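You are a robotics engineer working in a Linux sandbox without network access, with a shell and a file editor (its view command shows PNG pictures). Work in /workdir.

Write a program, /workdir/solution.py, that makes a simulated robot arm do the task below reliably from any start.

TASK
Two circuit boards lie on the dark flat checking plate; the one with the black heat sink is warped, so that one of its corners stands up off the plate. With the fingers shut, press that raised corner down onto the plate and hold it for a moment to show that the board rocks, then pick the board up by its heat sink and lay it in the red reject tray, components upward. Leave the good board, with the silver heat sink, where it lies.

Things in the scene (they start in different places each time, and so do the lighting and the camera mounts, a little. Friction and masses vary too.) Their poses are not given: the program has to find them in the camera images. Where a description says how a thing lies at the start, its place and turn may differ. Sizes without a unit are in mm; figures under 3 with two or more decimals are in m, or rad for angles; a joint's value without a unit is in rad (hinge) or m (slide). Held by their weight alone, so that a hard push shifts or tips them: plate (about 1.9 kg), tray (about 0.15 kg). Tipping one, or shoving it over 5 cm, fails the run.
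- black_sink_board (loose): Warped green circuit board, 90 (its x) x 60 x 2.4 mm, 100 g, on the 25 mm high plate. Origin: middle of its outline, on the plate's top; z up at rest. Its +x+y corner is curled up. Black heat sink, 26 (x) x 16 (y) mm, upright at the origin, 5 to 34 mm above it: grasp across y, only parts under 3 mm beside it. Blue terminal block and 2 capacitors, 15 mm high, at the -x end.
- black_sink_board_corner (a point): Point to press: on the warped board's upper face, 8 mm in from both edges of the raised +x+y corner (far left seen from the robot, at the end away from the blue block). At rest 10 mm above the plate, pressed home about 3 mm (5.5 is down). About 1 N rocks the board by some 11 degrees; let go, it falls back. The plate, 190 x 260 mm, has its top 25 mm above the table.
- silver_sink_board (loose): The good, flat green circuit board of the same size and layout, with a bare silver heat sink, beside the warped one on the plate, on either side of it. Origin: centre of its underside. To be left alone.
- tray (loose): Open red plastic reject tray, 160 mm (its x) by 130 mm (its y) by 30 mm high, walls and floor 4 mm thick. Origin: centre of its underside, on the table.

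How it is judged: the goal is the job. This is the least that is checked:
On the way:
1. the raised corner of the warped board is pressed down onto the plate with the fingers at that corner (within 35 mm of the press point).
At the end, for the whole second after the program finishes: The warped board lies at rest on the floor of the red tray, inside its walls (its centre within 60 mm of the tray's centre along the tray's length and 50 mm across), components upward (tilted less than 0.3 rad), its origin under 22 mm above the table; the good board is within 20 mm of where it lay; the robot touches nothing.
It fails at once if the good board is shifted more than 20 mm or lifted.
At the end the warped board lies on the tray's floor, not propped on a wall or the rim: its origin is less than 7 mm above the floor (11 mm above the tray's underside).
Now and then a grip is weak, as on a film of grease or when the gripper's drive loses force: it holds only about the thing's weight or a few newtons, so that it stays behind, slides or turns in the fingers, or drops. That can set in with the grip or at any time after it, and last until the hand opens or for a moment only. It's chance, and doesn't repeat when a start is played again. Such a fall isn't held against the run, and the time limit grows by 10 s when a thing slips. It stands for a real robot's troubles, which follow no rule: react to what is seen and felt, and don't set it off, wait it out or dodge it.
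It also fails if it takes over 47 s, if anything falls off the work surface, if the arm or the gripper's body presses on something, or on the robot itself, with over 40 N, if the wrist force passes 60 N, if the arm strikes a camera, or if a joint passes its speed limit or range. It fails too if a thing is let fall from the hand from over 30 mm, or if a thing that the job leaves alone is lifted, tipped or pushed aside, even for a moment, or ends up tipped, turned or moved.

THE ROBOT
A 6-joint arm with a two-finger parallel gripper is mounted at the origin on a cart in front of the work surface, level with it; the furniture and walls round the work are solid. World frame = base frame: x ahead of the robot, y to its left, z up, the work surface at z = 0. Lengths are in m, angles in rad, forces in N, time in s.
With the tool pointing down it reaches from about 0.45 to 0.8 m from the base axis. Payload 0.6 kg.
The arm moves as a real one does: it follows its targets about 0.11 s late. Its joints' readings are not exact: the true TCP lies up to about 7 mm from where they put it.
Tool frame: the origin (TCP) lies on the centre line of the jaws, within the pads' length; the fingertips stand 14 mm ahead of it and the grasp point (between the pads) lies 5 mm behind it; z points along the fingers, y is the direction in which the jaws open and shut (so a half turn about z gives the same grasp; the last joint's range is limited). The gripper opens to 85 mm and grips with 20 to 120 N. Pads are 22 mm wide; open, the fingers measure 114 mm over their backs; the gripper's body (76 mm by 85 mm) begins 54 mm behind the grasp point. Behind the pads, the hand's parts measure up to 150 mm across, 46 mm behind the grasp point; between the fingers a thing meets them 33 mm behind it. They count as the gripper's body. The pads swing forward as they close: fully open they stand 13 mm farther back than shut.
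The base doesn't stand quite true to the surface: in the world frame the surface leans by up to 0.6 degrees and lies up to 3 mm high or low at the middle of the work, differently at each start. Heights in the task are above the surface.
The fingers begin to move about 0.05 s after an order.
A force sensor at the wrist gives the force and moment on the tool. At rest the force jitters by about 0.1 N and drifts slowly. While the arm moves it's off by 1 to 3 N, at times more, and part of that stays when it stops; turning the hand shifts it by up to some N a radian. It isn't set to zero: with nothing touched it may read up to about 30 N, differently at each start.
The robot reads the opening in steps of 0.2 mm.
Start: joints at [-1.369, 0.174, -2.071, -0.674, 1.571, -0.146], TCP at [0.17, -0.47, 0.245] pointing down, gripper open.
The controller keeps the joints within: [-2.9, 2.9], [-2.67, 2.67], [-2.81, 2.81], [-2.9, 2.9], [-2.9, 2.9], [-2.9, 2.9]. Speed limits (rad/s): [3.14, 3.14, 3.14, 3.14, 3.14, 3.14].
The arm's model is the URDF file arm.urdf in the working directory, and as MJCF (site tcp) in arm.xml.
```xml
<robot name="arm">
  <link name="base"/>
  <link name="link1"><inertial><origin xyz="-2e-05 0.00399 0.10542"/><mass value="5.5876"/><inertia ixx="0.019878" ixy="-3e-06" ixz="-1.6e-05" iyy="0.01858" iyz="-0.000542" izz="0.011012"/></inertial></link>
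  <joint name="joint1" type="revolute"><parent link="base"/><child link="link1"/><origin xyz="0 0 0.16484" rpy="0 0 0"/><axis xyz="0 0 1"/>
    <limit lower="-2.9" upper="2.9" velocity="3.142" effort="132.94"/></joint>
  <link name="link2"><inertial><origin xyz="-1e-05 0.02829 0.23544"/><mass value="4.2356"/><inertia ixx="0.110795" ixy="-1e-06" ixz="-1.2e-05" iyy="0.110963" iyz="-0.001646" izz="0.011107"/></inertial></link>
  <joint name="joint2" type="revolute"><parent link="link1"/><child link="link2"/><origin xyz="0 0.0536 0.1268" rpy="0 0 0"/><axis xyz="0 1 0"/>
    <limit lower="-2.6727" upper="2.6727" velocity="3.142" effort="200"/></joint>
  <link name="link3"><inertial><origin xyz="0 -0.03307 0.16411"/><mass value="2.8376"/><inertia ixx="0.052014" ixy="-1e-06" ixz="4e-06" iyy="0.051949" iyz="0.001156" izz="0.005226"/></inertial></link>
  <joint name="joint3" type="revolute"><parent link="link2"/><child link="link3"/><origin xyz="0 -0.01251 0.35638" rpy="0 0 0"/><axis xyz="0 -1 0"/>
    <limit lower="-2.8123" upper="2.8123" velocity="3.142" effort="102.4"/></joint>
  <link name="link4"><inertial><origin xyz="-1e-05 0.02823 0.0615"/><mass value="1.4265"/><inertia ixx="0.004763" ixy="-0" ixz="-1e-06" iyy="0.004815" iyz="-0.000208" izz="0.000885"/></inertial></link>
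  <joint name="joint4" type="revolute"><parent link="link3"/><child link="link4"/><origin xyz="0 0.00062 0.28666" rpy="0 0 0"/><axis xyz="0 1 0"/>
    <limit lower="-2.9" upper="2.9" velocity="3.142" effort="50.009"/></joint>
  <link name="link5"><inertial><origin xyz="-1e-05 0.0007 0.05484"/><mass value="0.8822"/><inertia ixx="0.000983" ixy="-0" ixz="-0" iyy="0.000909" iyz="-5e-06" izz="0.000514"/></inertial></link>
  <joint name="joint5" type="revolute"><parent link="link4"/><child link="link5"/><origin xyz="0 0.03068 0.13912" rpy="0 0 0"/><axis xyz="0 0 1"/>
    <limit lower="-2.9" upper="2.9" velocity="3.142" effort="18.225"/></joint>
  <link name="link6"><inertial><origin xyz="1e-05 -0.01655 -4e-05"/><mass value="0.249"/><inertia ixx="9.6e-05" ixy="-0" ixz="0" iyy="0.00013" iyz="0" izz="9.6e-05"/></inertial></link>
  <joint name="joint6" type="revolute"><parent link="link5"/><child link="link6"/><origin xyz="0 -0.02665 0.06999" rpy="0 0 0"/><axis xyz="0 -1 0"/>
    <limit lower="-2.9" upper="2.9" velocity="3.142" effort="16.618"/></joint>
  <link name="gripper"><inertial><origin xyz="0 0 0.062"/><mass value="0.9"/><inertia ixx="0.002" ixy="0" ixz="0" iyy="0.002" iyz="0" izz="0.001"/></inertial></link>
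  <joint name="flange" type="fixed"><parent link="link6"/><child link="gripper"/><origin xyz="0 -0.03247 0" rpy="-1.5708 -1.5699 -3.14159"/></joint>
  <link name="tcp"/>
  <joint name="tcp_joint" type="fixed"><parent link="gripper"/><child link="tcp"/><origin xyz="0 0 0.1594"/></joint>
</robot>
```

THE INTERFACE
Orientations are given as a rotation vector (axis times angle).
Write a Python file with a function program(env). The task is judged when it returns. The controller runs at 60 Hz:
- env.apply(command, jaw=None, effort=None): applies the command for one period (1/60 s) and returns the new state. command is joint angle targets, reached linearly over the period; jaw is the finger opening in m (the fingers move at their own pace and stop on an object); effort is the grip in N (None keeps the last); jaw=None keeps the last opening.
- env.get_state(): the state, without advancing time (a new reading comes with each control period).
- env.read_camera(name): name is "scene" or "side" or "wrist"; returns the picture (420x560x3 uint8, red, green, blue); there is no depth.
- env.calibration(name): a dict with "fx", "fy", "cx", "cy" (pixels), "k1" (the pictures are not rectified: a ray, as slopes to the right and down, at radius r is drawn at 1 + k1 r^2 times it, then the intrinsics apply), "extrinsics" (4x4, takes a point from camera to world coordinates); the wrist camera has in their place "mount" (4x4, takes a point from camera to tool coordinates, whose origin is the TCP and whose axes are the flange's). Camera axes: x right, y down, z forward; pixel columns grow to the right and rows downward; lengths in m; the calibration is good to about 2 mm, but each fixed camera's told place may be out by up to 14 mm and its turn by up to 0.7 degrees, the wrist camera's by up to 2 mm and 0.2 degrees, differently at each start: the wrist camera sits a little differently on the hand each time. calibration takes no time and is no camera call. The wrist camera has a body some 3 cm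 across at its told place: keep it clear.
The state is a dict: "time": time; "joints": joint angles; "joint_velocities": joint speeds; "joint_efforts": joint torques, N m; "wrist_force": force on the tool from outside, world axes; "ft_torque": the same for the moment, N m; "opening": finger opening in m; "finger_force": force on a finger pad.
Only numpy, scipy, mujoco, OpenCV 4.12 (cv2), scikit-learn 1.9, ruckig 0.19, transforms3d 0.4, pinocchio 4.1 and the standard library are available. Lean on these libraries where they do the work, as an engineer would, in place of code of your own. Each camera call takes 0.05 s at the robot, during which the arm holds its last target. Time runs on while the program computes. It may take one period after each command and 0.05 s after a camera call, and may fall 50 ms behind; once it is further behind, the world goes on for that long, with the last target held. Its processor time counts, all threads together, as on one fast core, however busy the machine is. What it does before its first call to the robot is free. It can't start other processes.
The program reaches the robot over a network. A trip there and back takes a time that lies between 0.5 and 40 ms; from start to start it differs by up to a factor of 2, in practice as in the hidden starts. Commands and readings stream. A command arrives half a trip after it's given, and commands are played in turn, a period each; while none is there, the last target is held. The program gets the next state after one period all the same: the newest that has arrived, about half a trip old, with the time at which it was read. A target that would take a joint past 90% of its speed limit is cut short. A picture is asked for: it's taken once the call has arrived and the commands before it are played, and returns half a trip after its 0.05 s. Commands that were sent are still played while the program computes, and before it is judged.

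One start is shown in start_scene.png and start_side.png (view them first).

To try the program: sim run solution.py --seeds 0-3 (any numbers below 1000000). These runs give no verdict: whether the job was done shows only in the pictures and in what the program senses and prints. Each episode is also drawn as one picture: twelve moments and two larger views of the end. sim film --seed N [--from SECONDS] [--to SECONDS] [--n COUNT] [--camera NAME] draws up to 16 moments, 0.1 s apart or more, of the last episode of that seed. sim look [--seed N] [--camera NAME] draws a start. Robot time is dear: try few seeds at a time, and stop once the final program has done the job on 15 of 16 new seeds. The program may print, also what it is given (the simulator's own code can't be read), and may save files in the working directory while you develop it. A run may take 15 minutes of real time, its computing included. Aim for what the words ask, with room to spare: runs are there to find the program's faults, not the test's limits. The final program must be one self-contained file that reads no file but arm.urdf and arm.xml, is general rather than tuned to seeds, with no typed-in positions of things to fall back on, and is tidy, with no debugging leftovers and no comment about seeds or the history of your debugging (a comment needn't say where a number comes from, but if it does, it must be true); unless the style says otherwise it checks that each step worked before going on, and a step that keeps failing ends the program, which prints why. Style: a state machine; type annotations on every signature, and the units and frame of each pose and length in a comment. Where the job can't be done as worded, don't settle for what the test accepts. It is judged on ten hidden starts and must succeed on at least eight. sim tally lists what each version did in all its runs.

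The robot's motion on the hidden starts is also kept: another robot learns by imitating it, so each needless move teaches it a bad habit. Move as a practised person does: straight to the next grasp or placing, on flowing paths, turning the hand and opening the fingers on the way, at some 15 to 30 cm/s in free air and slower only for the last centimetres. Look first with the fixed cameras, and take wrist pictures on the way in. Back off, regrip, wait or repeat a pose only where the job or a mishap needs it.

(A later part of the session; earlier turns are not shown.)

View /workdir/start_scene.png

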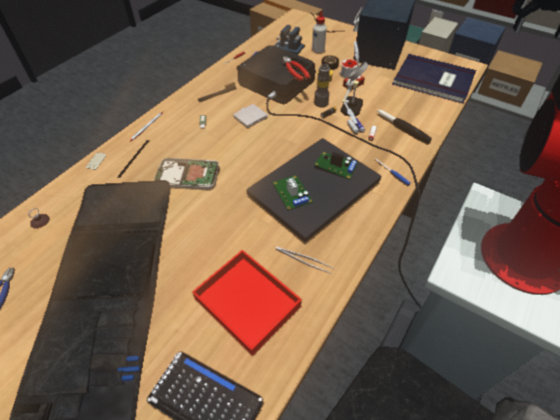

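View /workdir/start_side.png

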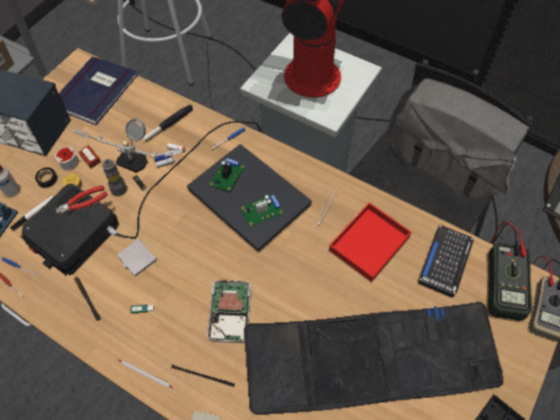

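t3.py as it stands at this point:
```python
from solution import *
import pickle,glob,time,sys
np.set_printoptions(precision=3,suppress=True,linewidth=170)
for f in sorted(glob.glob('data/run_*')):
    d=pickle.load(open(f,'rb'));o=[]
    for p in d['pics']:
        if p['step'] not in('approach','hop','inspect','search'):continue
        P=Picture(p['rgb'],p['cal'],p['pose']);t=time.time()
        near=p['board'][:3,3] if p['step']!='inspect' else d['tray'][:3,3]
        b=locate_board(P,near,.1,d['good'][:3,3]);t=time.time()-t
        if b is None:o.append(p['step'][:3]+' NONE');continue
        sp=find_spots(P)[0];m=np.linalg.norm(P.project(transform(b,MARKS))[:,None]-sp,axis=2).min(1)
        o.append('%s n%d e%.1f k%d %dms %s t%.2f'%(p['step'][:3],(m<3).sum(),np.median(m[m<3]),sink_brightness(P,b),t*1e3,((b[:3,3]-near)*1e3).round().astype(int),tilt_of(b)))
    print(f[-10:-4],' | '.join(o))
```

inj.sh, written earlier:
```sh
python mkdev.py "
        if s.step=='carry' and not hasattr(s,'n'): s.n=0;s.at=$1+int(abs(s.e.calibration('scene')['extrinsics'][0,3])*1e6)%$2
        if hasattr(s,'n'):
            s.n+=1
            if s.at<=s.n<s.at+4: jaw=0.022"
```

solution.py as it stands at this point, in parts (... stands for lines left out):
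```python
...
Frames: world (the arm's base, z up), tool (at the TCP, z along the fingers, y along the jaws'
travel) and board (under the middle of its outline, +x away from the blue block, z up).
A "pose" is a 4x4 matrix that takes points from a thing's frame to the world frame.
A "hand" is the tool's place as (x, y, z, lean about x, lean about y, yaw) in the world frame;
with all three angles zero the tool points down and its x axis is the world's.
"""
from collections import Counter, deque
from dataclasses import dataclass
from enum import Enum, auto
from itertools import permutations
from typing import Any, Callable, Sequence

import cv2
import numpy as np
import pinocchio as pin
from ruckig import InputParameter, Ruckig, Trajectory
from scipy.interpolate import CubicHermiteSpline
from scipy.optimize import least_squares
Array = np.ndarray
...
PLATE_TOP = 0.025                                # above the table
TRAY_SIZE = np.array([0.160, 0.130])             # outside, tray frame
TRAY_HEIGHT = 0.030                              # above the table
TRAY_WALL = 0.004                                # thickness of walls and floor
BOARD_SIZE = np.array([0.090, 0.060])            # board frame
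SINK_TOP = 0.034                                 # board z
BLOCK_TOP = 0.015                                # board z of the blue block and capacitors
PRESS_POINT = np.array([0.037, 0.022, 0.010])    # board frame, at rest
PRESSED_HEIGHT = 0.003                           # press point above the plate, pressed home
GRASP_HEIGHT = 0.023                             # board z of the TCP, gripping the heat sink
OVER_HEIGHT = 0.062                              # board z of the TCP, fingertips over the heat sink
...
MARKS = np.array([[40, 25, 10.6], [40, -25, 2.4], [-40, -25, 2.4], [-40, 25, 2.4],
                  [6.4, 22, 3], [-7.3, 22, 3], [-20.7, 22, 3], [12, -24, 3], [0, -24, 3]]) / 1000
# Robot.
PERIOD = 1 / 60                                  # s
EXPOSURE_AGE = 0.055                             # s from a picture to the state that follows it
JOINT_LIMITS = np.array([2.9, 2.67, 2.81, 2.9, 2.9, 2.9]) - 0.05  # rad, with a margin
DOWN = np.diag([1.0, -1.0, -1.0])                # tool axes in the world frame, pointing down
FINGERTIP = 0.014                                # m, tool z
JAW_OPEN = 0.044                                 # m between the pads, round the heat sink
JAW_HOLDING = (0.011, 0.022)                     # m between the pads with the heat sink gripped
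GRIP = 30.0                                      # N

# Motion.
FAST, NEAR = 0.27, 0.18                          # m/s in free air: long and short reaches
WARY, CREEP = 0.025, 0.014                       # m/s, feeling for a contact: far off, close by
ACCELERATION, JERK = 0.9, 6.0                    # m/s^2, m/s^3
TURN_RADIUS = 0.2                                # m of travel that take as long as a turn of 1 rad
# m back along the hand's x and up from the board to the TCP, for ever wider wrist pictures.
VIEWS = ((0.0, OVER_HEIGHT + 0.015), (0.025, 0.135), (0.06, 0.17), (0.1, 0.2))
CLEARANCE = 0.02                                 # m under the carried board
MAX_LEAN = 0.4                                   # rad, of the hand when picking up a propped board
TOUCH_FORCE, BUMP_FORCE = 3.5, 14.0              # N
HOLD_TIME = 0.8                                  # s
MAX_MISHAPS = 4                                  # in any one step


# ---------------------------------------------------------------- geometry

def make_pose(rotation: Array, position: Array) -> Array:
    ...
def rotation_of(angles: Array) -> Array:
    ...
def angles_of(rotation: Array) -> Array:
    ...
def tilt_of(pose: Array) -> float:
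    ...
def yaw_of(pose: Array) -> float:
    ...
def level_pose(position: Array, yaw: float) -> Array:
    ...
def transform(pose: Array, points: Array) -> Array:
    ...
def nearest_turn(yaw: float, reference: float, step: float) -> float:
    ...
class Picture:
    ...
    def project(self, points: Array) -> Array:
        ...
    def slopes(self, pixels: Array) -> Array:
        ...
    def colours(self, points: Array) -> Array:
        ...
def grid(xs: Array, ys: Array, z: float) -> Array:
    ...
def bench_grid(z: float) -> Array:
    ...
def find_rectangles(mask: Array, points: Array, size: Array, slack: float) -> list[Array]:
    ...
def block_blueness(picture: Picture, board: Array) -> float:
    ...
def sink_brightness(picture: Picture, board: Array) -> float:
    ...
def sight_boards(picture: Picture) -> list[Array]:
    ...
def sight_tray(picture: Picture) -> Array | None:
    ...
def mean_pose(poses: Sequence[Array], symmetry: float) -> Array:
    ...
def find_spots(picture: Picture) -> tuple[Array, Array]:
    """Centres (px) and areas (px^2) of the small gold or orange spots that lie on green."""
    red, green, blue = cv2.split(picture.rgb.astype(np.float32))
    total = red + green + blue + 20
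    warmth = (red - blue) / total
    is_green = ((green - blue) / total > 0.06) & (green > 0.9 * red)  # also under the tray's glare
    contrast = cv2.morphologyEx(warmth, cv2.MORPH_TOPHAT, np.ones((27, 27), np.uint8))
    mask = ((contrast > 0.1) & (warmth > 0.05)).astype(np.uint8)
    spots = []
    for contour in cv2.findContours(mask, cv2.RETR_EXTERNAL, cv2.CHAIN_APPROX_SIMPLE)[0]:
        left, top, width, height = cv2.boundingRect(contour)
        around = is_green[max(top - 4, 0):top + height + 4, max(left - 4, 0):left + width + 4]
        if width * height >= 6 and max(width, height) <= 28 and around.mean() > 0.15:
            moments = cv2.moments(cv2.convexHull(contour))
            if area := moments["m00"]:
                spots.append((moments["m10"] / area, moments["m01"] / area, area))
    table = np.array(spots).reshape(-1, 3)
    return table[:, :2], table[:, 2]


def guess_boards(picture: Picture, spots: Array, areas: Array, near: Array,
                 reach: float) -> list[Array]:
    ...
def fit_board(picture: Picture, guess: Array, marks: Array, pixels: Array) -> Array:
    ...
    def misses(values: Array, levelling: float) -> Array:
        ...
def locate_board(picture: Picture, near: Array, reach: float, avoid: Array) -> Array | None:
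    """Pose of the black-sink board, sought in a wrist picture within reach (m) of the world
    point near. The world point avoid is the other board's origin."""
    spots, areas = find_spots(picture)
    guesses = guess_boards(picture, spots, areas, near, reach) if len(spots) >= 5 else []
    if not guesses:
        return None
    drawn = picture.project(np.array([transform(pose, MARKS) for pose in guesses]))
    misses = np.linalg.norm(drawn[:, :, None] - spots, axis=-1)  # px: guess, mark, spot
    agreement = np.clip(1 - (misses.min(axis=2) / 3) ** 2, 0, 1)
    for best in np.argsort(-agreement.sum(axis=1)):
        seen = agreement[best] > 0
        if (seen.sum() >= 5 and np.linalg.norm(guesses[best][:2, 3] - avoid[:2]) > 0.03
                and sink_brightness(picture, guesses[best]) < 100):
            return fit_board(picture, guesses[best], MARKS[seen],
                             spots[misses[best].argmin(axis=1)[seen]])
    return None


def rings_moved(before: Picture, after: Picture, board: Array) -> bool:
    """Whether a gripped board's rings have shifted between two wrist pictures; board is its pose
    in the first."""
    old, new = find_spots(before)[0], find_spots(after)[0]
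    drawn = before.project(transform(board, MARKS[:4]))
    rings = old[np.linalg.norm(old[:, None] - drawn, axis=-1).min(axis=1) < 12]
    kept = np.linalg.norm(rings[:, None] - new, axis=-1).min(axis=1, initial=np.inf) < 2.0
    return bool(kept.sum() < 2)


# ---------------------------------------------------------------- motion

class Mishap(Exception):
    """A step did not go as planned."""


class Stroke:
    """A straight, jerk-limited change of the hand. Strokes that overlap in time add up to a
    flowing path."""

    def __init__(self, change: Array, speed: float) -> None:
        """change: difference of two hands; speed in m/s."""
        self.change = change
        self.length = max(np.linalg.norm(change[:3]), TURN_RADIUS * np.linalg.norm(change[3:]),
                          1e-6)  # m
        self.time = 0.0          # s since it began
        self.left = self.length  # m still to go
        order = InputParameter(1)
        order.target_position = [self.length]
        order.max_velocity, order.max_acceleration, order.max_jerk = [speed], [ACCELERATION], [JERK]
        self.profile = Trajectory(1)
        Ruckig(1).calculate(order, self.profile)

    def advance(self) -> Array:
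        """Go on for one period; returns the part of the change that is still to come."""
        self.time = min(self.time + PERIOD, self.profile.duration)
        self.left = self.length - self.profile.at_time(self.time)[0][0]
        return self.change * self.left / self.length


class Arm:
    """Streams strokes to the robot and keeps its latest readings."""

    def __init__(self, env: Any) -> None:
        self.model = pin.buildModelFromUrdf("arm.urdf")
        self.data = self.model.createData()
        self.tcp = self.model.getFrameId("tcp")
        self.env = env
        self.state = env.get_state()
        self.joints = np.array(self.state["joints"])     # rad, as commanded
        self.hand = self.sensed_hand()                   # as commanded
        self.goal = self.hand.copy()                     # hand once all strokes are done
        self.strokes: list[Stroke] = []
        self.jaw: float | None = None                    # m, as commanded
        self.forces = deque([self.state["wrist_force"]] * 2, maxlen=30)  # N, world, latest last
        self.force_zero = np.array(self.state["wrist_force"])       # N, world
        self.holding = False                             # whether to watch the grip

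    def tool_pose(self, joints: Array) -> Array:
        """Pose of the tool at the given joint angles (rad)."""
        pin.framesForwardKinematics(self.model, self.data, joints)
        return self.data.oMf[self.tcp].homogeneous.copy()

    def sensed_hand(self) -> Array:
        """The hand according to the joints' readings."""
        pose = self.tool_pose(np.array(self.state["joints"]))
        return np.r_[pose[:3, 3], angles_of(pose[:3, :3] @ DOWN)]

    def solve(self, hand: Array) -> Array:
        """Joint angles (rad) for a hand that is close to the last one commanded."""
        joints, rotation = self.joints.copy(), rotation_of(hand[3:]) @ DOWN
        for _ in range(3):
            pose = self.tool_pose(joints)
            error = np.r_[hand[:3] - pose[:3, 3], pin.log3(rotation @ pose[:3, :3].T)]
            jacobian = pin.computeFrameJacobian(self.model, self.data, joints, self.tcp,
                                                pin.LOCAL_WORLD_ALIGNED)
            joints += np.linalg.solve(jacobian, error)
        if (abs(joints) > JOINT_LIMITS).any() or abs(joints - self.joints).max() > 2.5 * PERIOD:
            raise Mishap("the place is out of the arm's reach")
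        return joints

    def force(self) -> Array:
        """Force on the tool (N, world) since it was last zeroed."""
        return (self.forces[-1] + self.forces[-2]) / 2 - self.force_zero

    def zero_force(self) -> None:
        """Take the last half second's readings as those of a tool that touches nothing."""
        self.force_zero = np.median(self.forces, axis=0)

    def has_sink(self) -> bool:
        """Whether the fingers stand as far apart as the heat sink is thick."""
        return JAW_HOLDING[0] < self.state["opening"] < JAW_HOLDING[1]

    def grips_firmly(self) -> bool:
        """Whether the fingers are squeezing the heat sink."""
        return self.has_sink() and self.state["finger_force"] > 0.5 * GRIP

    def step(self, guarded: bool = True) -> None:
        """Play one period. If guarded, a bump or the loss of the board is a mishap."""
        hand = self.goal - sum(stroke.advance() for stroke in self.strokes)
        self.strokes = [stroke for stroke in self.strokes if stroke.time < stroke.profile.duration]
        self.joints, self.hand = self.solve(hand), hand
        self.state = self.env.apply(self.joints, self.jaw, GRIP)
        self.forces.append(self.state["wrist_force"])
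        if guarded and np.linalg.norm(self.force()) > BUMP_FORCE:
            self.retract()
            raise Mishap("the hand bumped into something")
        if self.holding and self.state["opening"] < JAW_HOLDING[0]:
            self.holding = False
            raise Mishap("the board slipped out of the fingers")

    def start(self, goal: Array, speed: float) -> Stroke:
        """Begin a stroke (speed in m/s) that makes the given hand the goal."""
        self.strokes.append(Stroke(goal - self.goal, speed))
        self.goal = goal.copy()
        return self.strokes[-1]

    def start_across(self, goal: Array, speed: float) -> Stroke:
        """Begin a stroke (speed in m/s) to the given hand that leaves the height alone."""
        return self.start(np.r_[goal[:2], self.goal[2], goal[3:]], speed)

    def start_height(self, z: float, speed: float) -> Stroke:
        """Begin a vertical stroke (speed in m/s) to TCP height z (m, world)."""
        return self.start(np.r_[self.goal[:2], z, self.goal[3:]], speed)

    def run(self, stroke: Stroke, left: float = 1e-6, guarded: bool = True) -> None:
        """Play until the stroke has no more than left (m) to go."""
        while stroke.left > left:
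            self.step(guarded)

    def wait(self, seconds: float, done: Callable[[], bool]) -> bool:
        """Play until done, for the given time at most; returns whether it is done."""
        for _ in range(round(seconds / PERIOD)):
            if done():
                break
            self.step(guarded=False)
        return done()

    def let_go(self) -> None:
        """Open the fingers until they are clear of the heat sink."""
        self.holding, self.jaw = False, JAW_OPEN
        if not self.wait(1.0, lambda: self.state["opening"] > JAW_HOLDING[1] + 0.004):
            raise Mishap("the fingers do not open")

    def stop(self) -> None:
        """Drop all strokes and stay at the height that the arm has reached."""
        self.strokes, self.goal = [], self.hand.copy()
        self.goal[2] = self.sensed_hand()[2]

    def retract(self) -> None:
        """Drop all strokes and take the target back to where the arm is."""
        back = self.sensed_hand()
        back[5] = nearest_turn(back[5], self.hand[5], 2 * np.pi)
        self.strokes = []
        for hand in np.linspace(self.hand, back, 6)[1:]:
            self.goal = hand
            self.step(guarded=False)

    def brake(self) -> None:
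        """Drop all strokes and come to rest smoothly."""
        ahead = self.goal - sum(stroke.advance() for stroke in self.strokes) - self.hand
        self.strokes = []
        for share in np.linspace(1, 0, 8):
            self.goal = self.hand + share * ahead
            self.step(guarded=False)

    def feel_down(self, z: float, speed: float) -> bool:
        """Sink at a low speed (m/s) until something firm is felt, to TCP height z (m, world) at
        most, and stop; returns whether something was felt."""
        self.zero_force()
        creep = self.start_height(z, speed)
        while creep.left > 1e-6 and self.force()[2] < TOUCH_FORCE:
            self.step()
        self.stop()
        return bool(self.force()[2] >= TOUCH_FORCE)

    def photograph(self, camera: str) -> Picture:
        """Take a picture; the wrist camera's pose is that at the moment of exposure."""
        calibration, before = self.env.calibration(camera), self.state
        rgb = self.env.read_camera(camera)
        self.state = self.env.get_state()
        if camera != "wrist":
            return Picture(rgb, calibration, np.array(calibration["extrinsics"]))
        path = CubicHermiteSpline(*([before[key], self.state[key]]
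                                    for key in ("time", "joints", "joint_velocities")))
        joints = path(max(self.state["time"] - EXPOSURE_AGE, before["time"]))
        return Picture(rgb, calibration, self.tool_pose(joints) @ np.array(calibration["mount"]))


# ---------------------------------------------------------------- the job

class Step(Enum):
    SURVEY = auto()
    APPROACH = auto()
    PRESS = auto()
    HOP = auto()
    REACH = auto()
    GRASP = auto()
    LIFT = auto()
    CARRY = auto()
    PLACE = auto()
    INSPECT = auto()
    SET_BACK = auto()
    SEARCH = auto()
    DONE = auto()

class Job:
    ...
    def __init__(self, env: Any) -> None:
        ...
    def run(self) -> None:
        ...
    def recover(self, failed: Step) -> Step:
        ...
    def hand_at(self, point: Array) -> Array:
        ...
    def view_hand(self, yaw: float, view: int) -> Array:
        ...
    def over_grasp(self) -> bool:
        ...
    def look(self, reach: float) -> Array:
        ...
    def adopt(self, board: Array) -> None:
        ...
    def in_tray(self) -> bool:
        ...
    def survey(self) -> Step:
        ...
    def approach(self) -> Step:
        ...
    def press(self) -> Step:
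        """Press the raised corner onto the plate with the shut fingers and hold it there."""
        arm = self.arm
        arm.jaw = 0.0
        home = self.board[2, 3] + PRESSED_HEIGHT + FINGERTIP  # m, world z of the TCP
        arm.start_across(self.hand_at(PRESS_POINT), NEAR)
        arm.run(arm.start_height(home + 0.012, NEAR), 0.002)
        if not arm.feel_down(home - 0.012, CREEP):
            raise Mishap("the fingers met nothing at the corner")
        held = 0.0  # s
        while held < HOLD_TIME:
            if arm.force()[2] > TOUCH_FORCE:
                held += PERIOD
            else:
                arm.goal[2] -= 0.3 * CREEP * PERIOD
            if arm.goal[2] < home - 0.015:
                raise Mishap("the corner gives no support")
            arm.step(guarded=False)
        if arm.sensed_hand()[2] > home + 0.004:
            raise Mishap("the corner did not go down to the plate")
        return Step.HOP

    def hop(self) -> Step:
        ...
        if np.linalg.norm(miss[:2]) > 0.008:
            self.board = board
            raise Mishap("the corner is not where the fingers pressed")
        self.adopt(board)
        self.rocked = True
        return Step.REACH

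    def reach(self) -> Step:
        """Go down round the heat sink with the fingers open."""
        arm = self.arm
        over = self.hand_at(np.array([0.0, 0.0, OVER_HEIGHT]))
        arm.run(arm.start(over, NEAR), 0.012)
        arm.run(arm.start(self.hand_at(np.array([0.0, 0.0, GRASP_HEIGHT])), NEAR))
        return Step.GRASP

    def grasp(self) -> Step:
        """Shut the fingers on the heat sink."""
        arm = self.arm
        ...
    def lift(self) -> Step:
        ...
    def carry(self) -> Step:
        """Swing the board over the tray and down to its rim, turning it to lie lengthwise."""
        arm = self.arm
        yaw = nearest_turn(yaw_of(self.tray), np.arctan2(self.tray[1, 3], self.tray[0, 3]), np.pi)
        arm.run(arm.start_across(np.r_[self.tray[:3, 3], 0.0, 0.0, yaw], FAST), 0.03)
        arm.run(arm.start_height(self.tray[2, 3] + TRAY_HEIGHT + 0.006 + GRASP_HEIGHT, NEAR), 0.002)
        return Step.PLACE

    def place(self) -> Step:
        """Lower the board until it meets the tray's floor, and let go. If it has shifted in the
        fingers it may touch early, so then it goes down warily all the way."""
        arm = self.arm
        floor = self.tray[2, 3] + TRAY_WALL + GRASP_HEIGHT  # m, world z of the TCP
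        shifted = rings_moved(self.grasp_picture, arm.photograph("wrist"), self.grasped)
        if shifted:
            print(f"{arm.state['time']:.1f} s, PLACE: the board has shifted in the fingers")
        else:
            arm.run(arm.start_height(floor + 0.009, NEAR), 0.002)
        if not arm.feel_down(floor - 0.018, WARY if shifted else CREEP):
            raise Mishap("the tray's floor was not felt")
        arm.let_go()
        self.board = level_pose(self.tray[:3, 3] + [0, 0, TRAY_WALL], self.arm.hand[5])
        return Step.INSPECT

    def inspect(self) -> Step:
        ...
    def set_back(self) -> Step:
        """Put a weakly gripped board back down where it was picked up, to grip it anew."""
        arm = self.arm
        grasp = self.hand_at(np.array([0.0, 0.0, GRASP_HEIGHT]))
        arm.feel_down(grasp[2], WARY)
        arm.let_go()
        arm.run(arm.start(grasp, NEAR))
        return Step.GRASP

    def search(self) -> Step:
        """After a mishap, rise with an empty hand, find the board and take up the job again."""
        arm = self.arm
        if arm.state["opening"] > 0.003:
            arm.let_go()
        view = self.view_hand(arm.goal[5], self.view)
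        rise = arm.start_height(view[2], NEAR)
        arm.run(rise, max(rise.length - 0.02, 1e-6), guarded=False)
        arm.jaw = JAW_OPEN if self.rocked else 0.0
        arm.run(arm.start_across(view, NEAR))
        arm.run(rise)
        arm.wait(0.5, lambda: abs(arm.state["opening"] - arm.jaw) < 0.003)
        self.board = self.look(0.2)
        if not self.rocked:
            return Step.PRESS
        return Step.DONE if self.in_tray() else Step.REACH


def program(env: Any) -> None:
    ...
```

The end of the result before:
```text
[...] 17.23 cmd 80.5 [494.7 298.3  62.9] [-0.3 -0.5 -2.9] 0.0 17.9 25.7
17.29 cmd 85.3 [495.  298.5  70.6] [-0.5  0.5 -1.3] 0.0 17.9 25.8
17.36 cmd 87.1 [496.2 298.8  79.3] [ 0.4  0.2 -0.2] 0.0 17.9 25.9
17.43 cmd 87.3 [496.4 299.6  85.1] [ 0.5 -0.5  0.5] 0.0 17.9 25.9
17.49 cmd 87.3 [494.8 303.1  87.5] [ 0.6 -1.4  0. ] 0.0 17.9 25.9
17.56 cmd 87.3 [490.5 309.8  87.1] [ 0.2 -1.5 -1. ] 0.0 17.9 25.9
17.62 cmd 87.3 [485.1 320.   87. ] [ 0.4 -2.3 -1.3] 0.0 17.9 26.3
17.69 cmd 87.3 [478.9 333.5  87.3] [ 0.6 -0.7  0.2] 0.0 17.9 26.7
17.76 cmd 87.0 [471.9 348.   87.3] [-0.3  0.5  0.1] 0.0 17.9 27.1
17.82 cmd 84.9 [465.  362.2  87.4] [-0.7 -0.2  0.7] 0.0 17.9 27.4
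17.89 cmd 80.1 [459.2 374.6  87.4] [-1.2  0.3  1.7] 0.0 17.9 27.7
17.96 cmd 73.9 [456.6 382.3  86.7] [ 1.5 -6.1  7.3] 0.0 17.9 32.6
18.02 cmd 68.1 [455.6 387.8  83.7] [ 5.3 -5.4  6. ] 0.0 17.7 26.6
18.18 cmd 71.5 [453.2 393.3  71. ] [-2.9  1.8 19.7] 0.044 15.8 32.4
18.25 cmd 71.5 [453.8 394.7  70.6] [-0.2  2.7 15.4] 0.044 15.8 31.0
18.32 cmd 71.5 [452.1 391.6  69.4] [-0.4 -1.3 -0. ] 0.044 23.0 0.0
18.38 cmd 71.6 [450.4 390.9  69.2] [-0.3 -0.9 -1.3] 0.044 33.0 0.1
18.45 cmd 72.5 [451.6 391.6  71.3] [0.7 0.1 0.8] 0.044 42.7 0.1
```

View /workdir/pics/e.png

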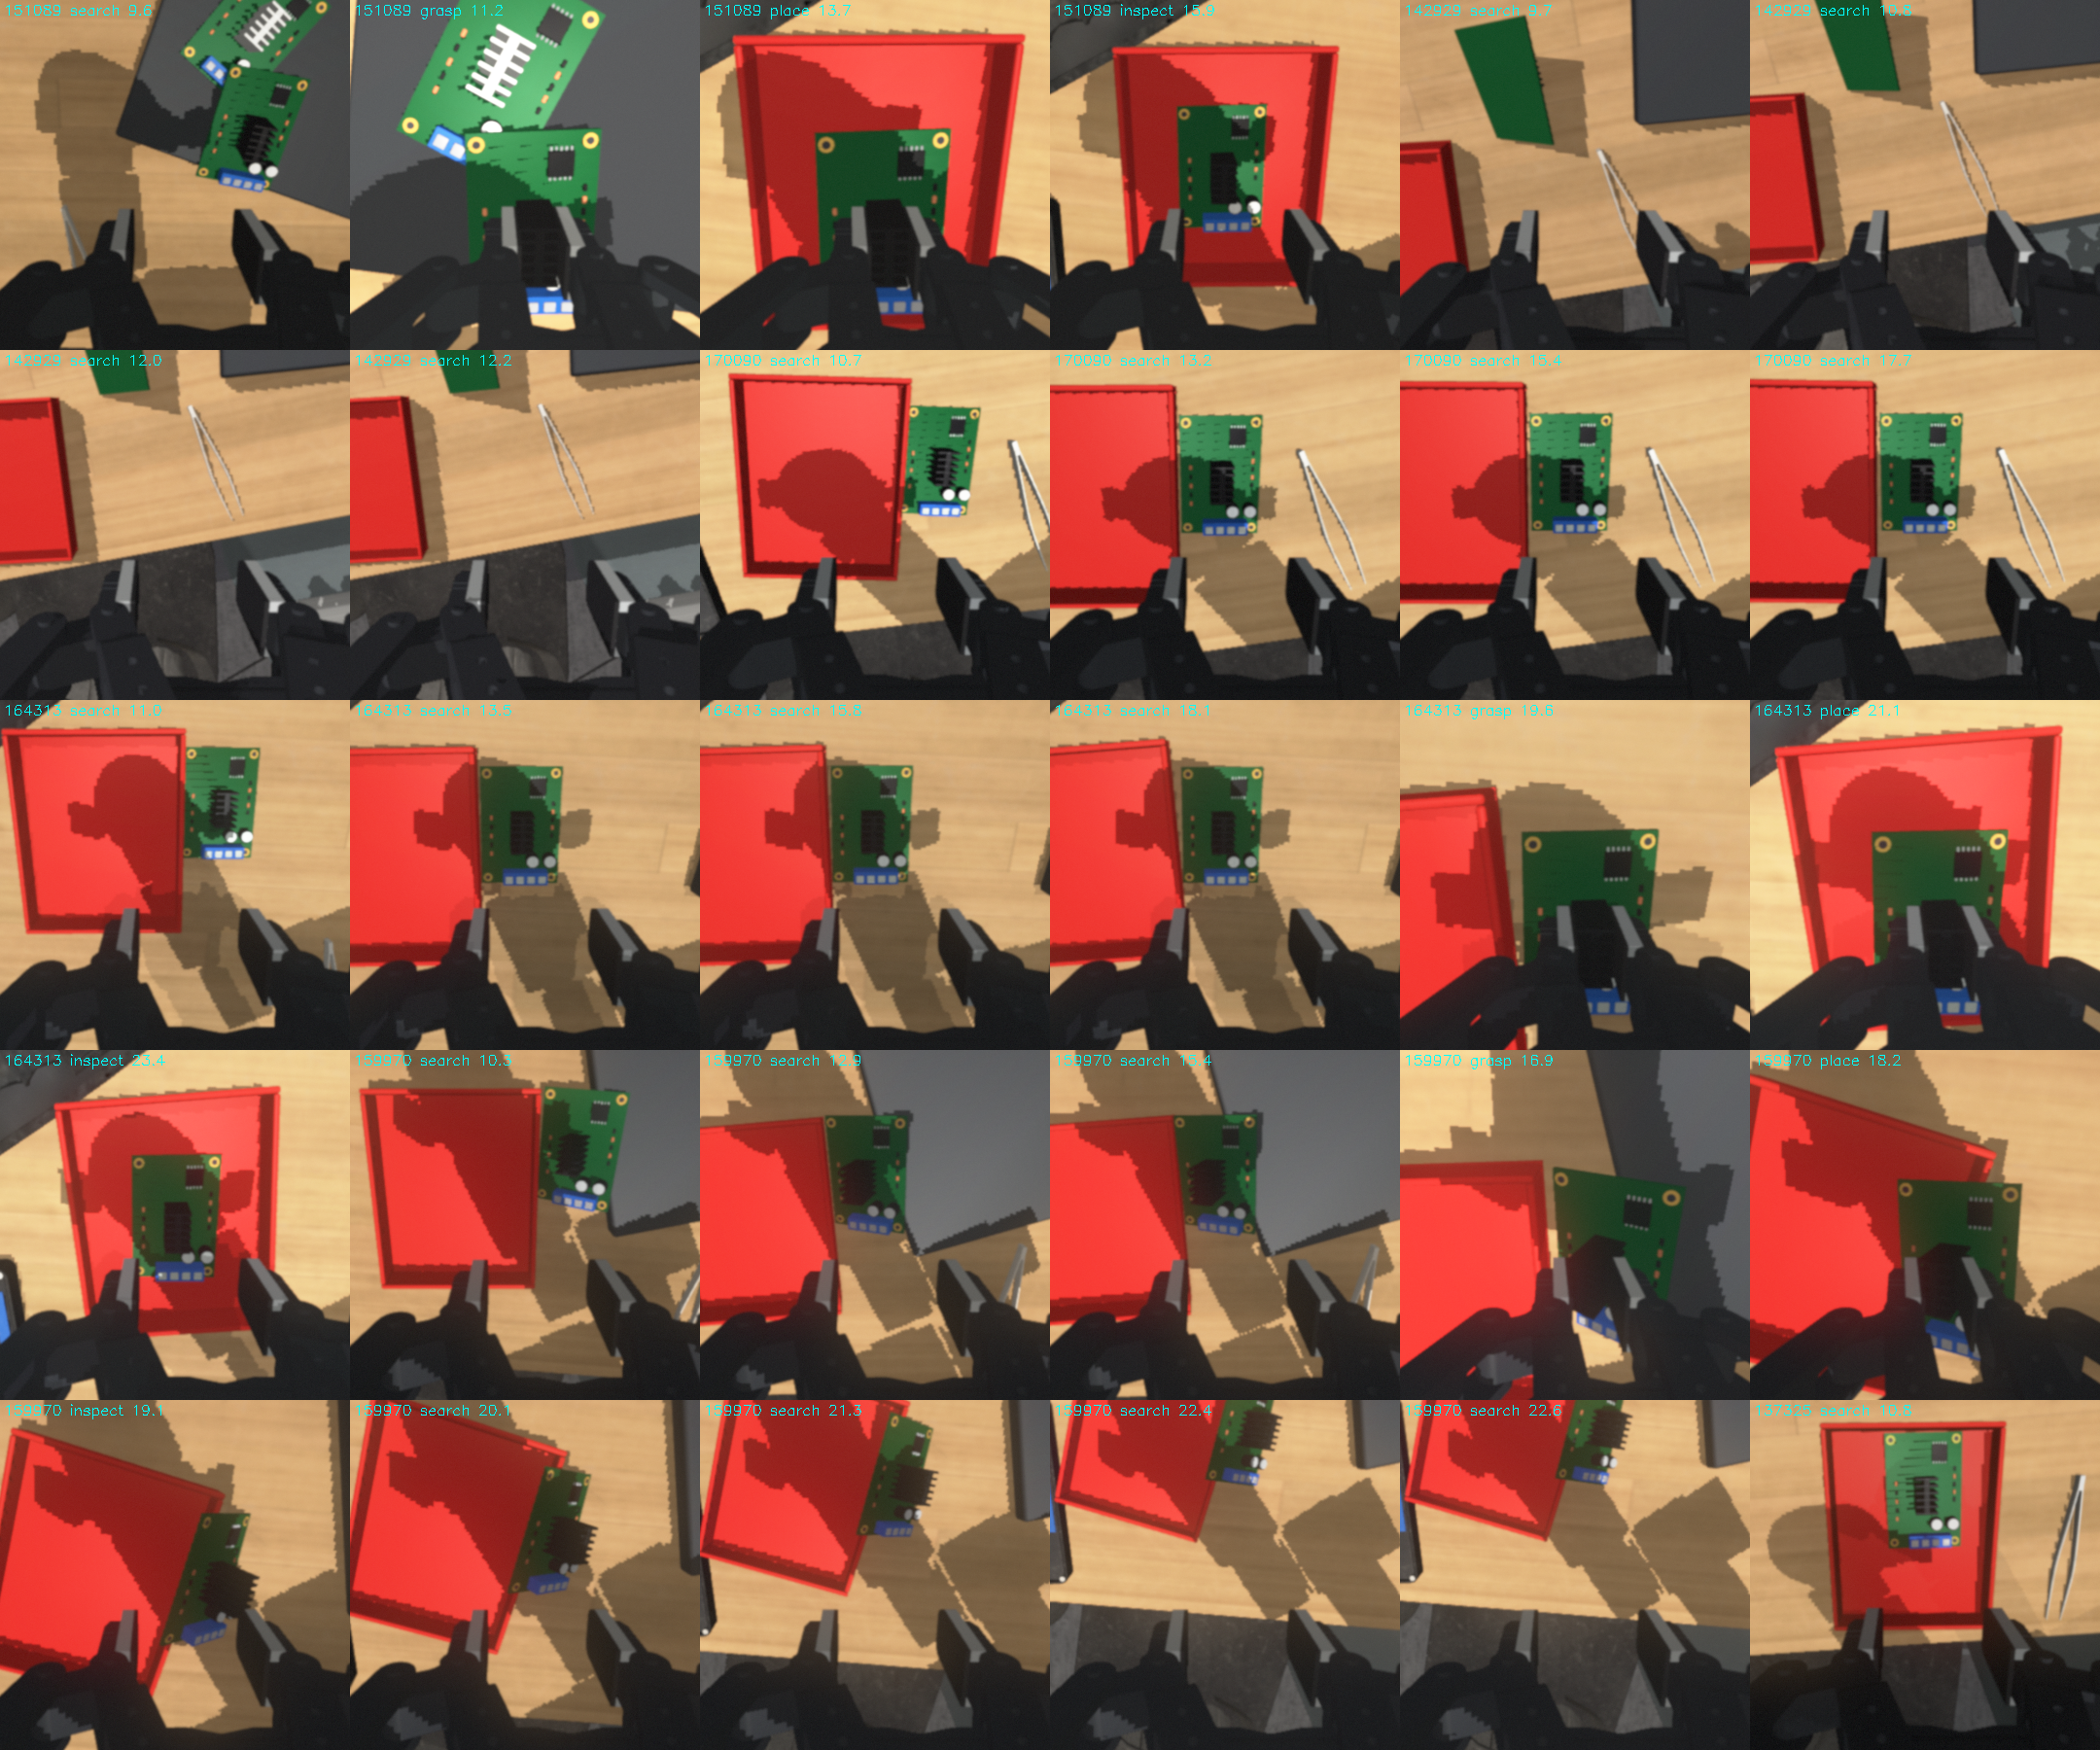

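```bash
cd /workdir; cat > sp.py <<'E'
from solution import *
import pickle,sys
R=[]
for k in sys.argv[1:]:
  d=pickle.load(open(f'data/run_{k}.pkl','rb'))
  for p in d['pics']:
    if p['step'] not in('search','align'):continue
    P=Picture(p['rgb'],p['cal'],p['pose']);im=cv2.resize(p['rgb'],None,fx=3,fy=3,interpolation=cv2.INTER_CUBIC)
    S,A=find_spots(P)
    for s in S:cv2.circle(im,tuple((s*3+1).astype(int)),14,(255,0,255))
    b=locate_board(P,p['board'][:3,3],.2,d['good'][:3,3])
    if b is not None:
        print(k,p['t'],b[:3,3].round(4),angles_of(b[:3,:3]).round(2))
        for u in P.project(transform(b,np.r_[MARKS,[[x,y,.034] for x in(-.013,.013) for y in(-.008,.008)]])):cv2.drawMarker(im,tuple((u*3+1).astype(int)),(0,255,255),0,8)
    c=(np.median(S,0)*3).astype(int) if len(S) else np.array([900,500]);c=np.clip(c,250,[1430,1010]);R.append(im[c[1]-250:c[1]+250,c[0]-250:c[0]+250])
R=R[:8]
while len(R)%4:R.append(R[0]*0)
cv2.imwrite('pics/e.png',np.vstack([np.hstack(R[i:i+4]) for i in range(0,len(R),4)])[...,::-1])
E
python sp.py 159970 151089
```

View /workdir/pics/e.png

```text
159970 10.325 [0.4957 0.2994 0.0222] [-0.42 -0.1  -0.  ]
159970 12.9083 [0.4953 0.2989 0.0191] [-0.38 -0.11 -0.01]
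159970 15.4 [0.494  0.3013 0.0319] [0.11 0.09 0.01]
151089 9.575 [0.5043 0.0629 0.0326] [-0.05 -0.12 -0.18]
```

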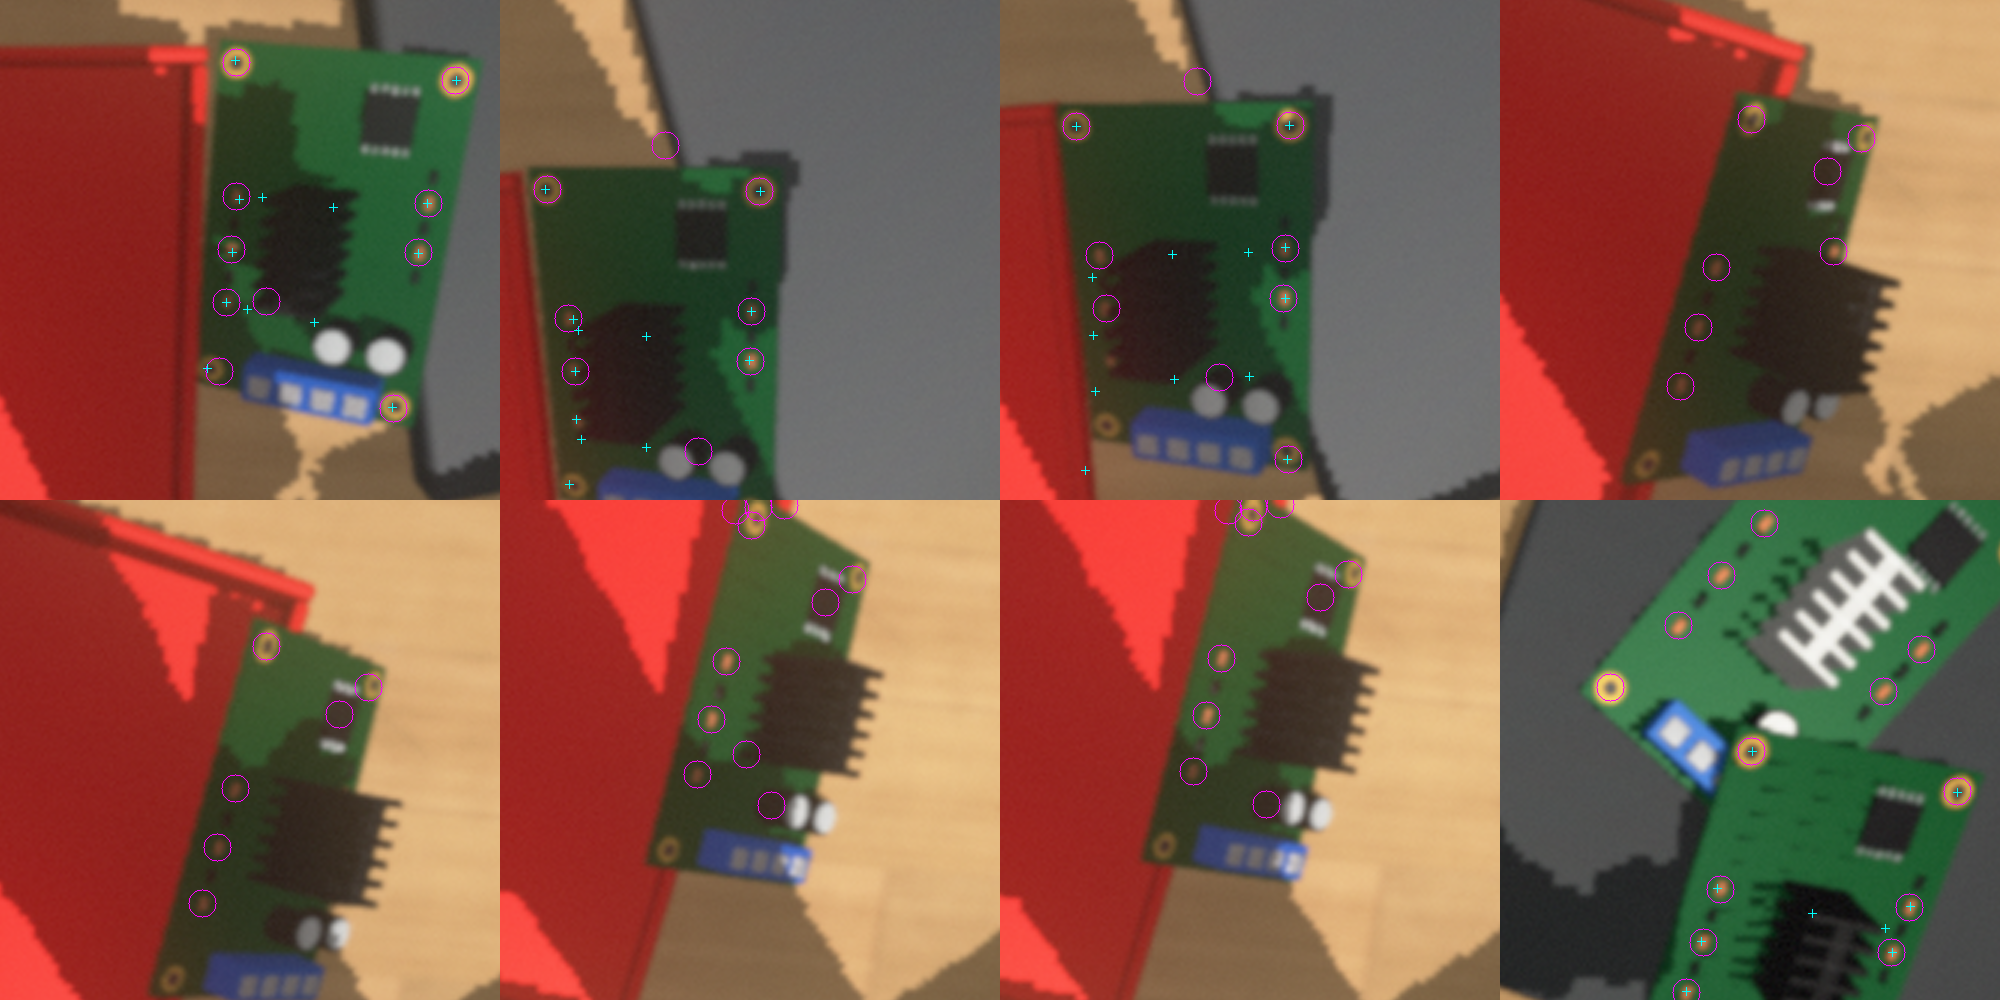

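```bash
cd /workdir; python - <<'E'
s=open('solution.py').read()
def rep(a,b):
    global s
    assert s.count(a)==1,a
    s=s.replace(a,b)
def between(a,b,new):
    global s
    i=s.index(a);j=s.index(b,i);s=s[:i]+new+s[j:]
rep('''    is_green = ((green - blue) / total > 0.06) & (green > 0.9 * red)  # also under the tray's glare
''','''    is_green = green - blue > np.maximum(0.05 * total, 1.6 * (red - green))  # even in red glare
''')
rep("if len(spots) >= 5 else","if len(spots) >= MIN_MARKS else")
rep("seen.sum() >= 5 and np.linalg.norm(guesses[best][:2, 3] - avoid[:2]) > 0.03\n                and sink_brightness(picture, guesses[best]) < 100):",
"seen.sum() >= MIN_MARKS and sink_brightness(picture, guesses[best]) < 100\n                and np.linalg.norm(guesses[best][:2, 3] - avoid[:2]) > 0.03):")
rep("(misses.min(axis=2) / 3) ** 2","(misses.min(axis=2) / 4.5) ** 2")
rep(" / 1000\n\n# Robot."," / 1000\nMIN_MARKS = 6                                    # seen, for a pose to be believed\n\n# Robot.")
rep("(0.06, 0.17), (0.1, 0.2))","(0.04, 0.17), (0.06, 0.21))")
rep("MAX_LEAN = 0.4 ","MAX_LEAN = 0.55")
rep('''JAW_HOLDING =''','''JAW_NARROW = 0.028                               # m: the fingers stay within the board's outline
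JAW_HOLDING =''')
between('    def let_go','    def stop','''    def let_go(self) -> None:
        """Open the fingers until they are clear of the heat sink, unless they are already."""
        self.holding = False
        self.jaw = self.jaw or JAW_OPEN
        if not self.wait(1.0, lambda: self.state["opening"] > JAW_HOLDING[1] + 0.003):
            raise Mishap("the fingers do not open")

''')
between('    def feel_down','    def photograph','''    def feel_down(self, z: float, speed: float, force: float) -> bool:
        """Sink at a low speed (m/s) until the given upward force (N) is felt, to TCP height z
        (m, world) at most, and stop; returns whether it was felt."""
        self.zero_force()
        creep = self.start_height(z, speed)
        felt = False
        while creep.left > 1e-6 and not felt:
            self.step(guarded=False)
            felt = self.force()[2] > force or np.linalg.norm(self.force()) > BUMP_FORCE
        self.stop()
        return bool(felt)

''')
rep("TOUCH_FORCE, BUMP_FORCE = 3.5, 14.0              # N","TOUCH_FORCE, FIRM_FORCE, BUMP_FORCE = 3.5, 7.0, 14.0  # N")
rep("arm.feel_down(home - 0.012, CREEP)","arm.feel_down(home - 0.012, CREEP, TOUCH_FORCE)")
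rep("arm.feel_down(grasp[2], WARY)","arm.feel_down(grasp[2], WARY, FIRM_FORCE)")
between("        shifted = rings_moved","            raise Mishap(\"the tray's floor",'''        if rings_moved(self.grasp_picture, arm.photograph("wrist"), self.grasped):
            print(f"{arm.state['time']:.1f} s, PLACE: the board has shifted in the fingers")
            felt = arm.feel_down(floor - 0.018, WARY, FIRM_FORCE)
        else:
            arm.run(arm.start_height(floor + 0.009, NEAR), 0.002)
            felt = arm.feel_down(floor - 0.018, CREEP, TOUCH_FORCE)
        if not felt:
''')
between("    def reach","    def grasp",'''    def reach(self) -> Step:
        """Go down round the heat sink with the fingers open."""
        self.arm.run(self.arm.start(self.hand_at(np.array([0.0, 0.0, GRASP_HEIGHT])), NEAR))
        return Step.GRASP

''')
rep("        return Step.DONE if self.in_tray() else Step.REACH\n",'''        if self.in_tray():
            return Step.DONE
        return Step.REACH if self.view == 0 and self.over_grasp() else Step.RETRIEVE

    def retrieve(self) -> Step:
        """Square up with a fallen board, look again from close by, and go down round its heat
        sink slowly with the fingers narrow, as it may lie against a wall."""
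        arm = self.arm
        arm.run(arm.start(self.hand_at(np.array([0.0, 0.0, OVER_HEIGHT + 0.02])), NEAR))
        with suppress(Mishap):  # the search's pose serves if the fingers hide too many marks
            self.board = self.look(0.02)
        arm.jaw = JAW_NARROW
        arm.run(arm.start(self.hand_at(np.array([0.0, 0.0, OVER_HEIGHT - 0.008])), NEAR), 0.002)
        arm.run(arm.start(self.hand_at(np.array([0.0, 0.0, GRASP_HEIGHT + 0.002])), 2 * WARY))
        return Step.GRASP
''')
rep("    SEARCH = auto()\n","    SEARCH = auto()\n    RETRIEVE = auto()\n")
rep("from dataclasses","from contextlib import suppress\nfrom dataclasses")
rep('''        if arm.state["opening"] > 0.003:
            arm.let_go()
''','''        if arm.state["opening"] > 0.003:
            arm.jaw = max(arm.jaw, JAW_NARROW)
            arm.let_go()
''')
rep("max(rise.length - 0.02, 1e-6), guarded=False)","max(rise.length - 0.04, 1e-6), guarded=False)")
rep("TRAY_HEIGHT + 0.006 + GRASP_HEIGHT","TRAY_HEIGHT + 0.008 + GRASP_HEIGHT")
open('solution.py','w').write(s)
E
sed -i "s/'align'/'retrieve'/" sp.py; python sp.py 159970 151089; python t3.py; sh inj.sh 25 60; sim run dev.py --seeds 12-14 | grep -v drawn
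```

```text
159970 10.325 [0.4956 0.2992 0.022 ] [-0.44 -0.09 -0.  ]
159970 12.9083 [0.4954 0.2989 0.0225] [-0.42 -0.09 -0.  ]
159970 15.4 [0.4955 0.2987 0.0229] [-0.42 -0.09  0.  ]
151089 9.575 [0.5043 0.0629 0.0326] [-0.05 -0.12 -0.18]
137325 app n9 e0.4 k55 68ms [18 -8  1] t0.00 | hop n9 e0.3 k24 34ms [-2 -2  1] t0.00 | sea n8 e0.4 k56 22ms [ 24  -5 -20] t0.00
140543 app n9 e0.2 k30 20ms [12 -8  6] t0.00 | hop n9 e0.5 k15 17ms [ 0  1 -1] t0.00 | ins n7 e0.3 k13 12ms [1 1 4] t0.00
142929 app n9 e0.3 k33 92ms [1 2 1] t0.00 | hop n9 e0.3 k37 46ms [-1  0  0] t0.00 | sea NONE | sea NONE | sea NONE | sea NONE
151089 app n9 e0.3 k45 44ms [  5 -12   5] t0.00 | hop n9 e0.2 k34 25ms [ 0  1 -1] t0.00 | sea n8 e0.4 k30 15ms [ -1 -59   4] t0.13 | ins n7 e0.2 k22 10ms [0 2 6] t0.00
151335 app n9 e0.5 k36 36ms [ -1 -25   2] t0.00 | ins n7 e0.1 k20 11ms [2 1 5] t0.00
151901 app n9 e0.3 k40 33ms [ 3 12  5] t0.00 | hop n9 e0.3 k21 20ms [ 0  0 -1] t0.00 | ins n7 e0.2 k18 17ms [1 0 4] t0.00
157936 app n9 e0.4 k25 19ms [ 2 -5  1] t0.00 | hop n9 e0.4 k29 30ms [-1  0  0] t0.00 | sea n9 e0.4 k25 19ms [ 1 -1  0] t0.00 | ins n7 e0.2 k22 9ms [1 1 5] t0.00
159878 app n9 e0.3 k48 30ms [12 -3  8] t0.00 | ins n7 e0.1 k19 9ms [1 0 4] t0.00
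159970 app n9 e0.4 k41 31ms [ 1 -5  6] t0.00 | hop n9 e0.4 k43 27ms [ 0  1 -1] t0.00 | sea n8 e0.3 k31 14ms [ 23 -42  -7] t0.45 | sea n7 e0.8 k32 7ms [ 0 -1  0] t0.43 | sea n7 e1.1 k32 8ms [0 0 4] t0.43 | ins NONE | sea NONE | sea NONE | sea NONE | sea NONE
164313 app n9 e0.3 k34 20ms [16  0  6] t0.00 | hop n9 e0.4 k32 18ms [ 0  1 -2] t0.00 | sea n9 e0.6 k54 13ms [ 16 -40 -25] t0.00 | sea n8 e0.5 k29 13ms [-1  0  1] t0.00 | sea n9 e0.4 k29 29ms [0 0 0] t0.00 | sea n9 e0.6 k29 33ms [ 0  0 -1] t0.00 | ins n7 e0.2 k33 34ms [ 0 -1  5] t0.00
170090 app n9 e0.4 k33 25ms [7 1 8] t0.00 | hop n9 e0.4 k25 19ms [ 0  1 -2] t0.00 | sea n9 e0.4 k46 10ms [  0 -58 -29] t0.00 | sea n9 e0.4 k23 15ms [0 1 3] t0.00 | sea n9 e0.3 k25 16ms [0 0 0] t0.00 | sea n9 e0.4 k25 16ms [0 0 0] t0.00
170604 app n9 e0.3 k48 30ms [-1 -5  2] t0.00 | hop n9 e0.3 k24 18ms [ 0  1 -1] t0.00 | ins n8 e0.3 k20 16ms [1 0 6] t0.00
174459 app n9 e0.3 k41 22ms [6 3 6] t0.00 | hop n9 e0.2 k26 16ms [-1  0 -1] t0.00 | ins n8 e0.3 k25 90ms [1 0 3] t0.00
184395 app n9 e0.3 k29 20ms [ -5 -10   9] t0.00 | hop n9 e0.3 k26 34ms [ 0  1 -2] t0.00 | ins n8 e0.3 k24 15ms [ 1 -1  5] t0.00
184965 app n9 e0.4 k48 34ms [ 4 -3  5] t0.00 | ins n8 e0.3 k34 41ms [3 3 3] t0.00
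seed 12: ran (19.83 s)
  peaks (forces smoothed over 0.04 s; joint_speed as a share of its limit): {'wrist_N': 16.35, 'joint_speed': 0.27}
  printed:
    8.0 s, LIFT: the grip went weak
    11.2 s, CARRY: the board slipped out of the fingers
    Done: the warped board was rocked and lies in the reject tray.
    survey@0.0 approach@0.15 press@2.7 hop@5.9 reach@6.83 grasp@7.43 lift@7.82 set_back@8.12 grasp@9.03 lift@9.42 carry@9.75 search@11.37 retrieve@12.38 grasp@14.58 lift@14.85 carry@15.32 place@16.18 inspect@17.63
    log 170090
seed 13: ran (18.47 s, 0.06 s of it while the program computed)
  peaks (forces smoothed over 0.04 s; joint_speed as a share of its limit): {'wrist_N': 9.61, 'joint_speed': 0.24}
  printed:
    9.9 s, CARRY: the board slipped out of the fingers
    Done: the warped board was rocked and lies in the reject tray.
    survey@0.0 approach@0.17 press@3.16 hop@6.46 reach@7.4 grasp@8.0 lift@8.39 carry@8.72 search@10.06 retrieve@11.11 grasp@13.26 lift@13.55 carry@14.0 place@14.88 inspect@16.23
    log 164313
seed 14: ran (22.32 s)
  peaks (forces smoothed over 0.04 s; joint_speed as a share of its limit): {'wrist_N': 15.52, 'joint_speed': 0.33}
  printed:
    9.3 s, CARRY: the board slipped out of the fingers
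    14.2 s, PLACE: the board has shifted in the fingers
    16.9 s, INSPECT: the wrist camera does not show the warped board, components upward
    18.2 s, SEARCH: the wrist camera does not show the warped board, components upward
    19.5 s, SEARCH: the wrist camera does not show the warped board, components upward
    20.8 s, SEARCH: the wrist camera does not show the warped board, components upward
    21.0 s, SEARCH: the wrist camera does not show the warped board, components upward
    Giving up: SEARCH keeps failing; the wrist camera does not show the warped board, components upward.
    survey@0.0 approach@0.17 press@3.39 hop@6.21 reach@7.13 grasp@7.73 lift@8.12 carry@8.46 search@9.41 retrieve@10.44 grasp@12.61 lift@12.9 carry@13.28 place@14.15 inspect@16.06 search@17.08 search@18.37 search@19.6 search@20.89
    log 159970
3 run
```

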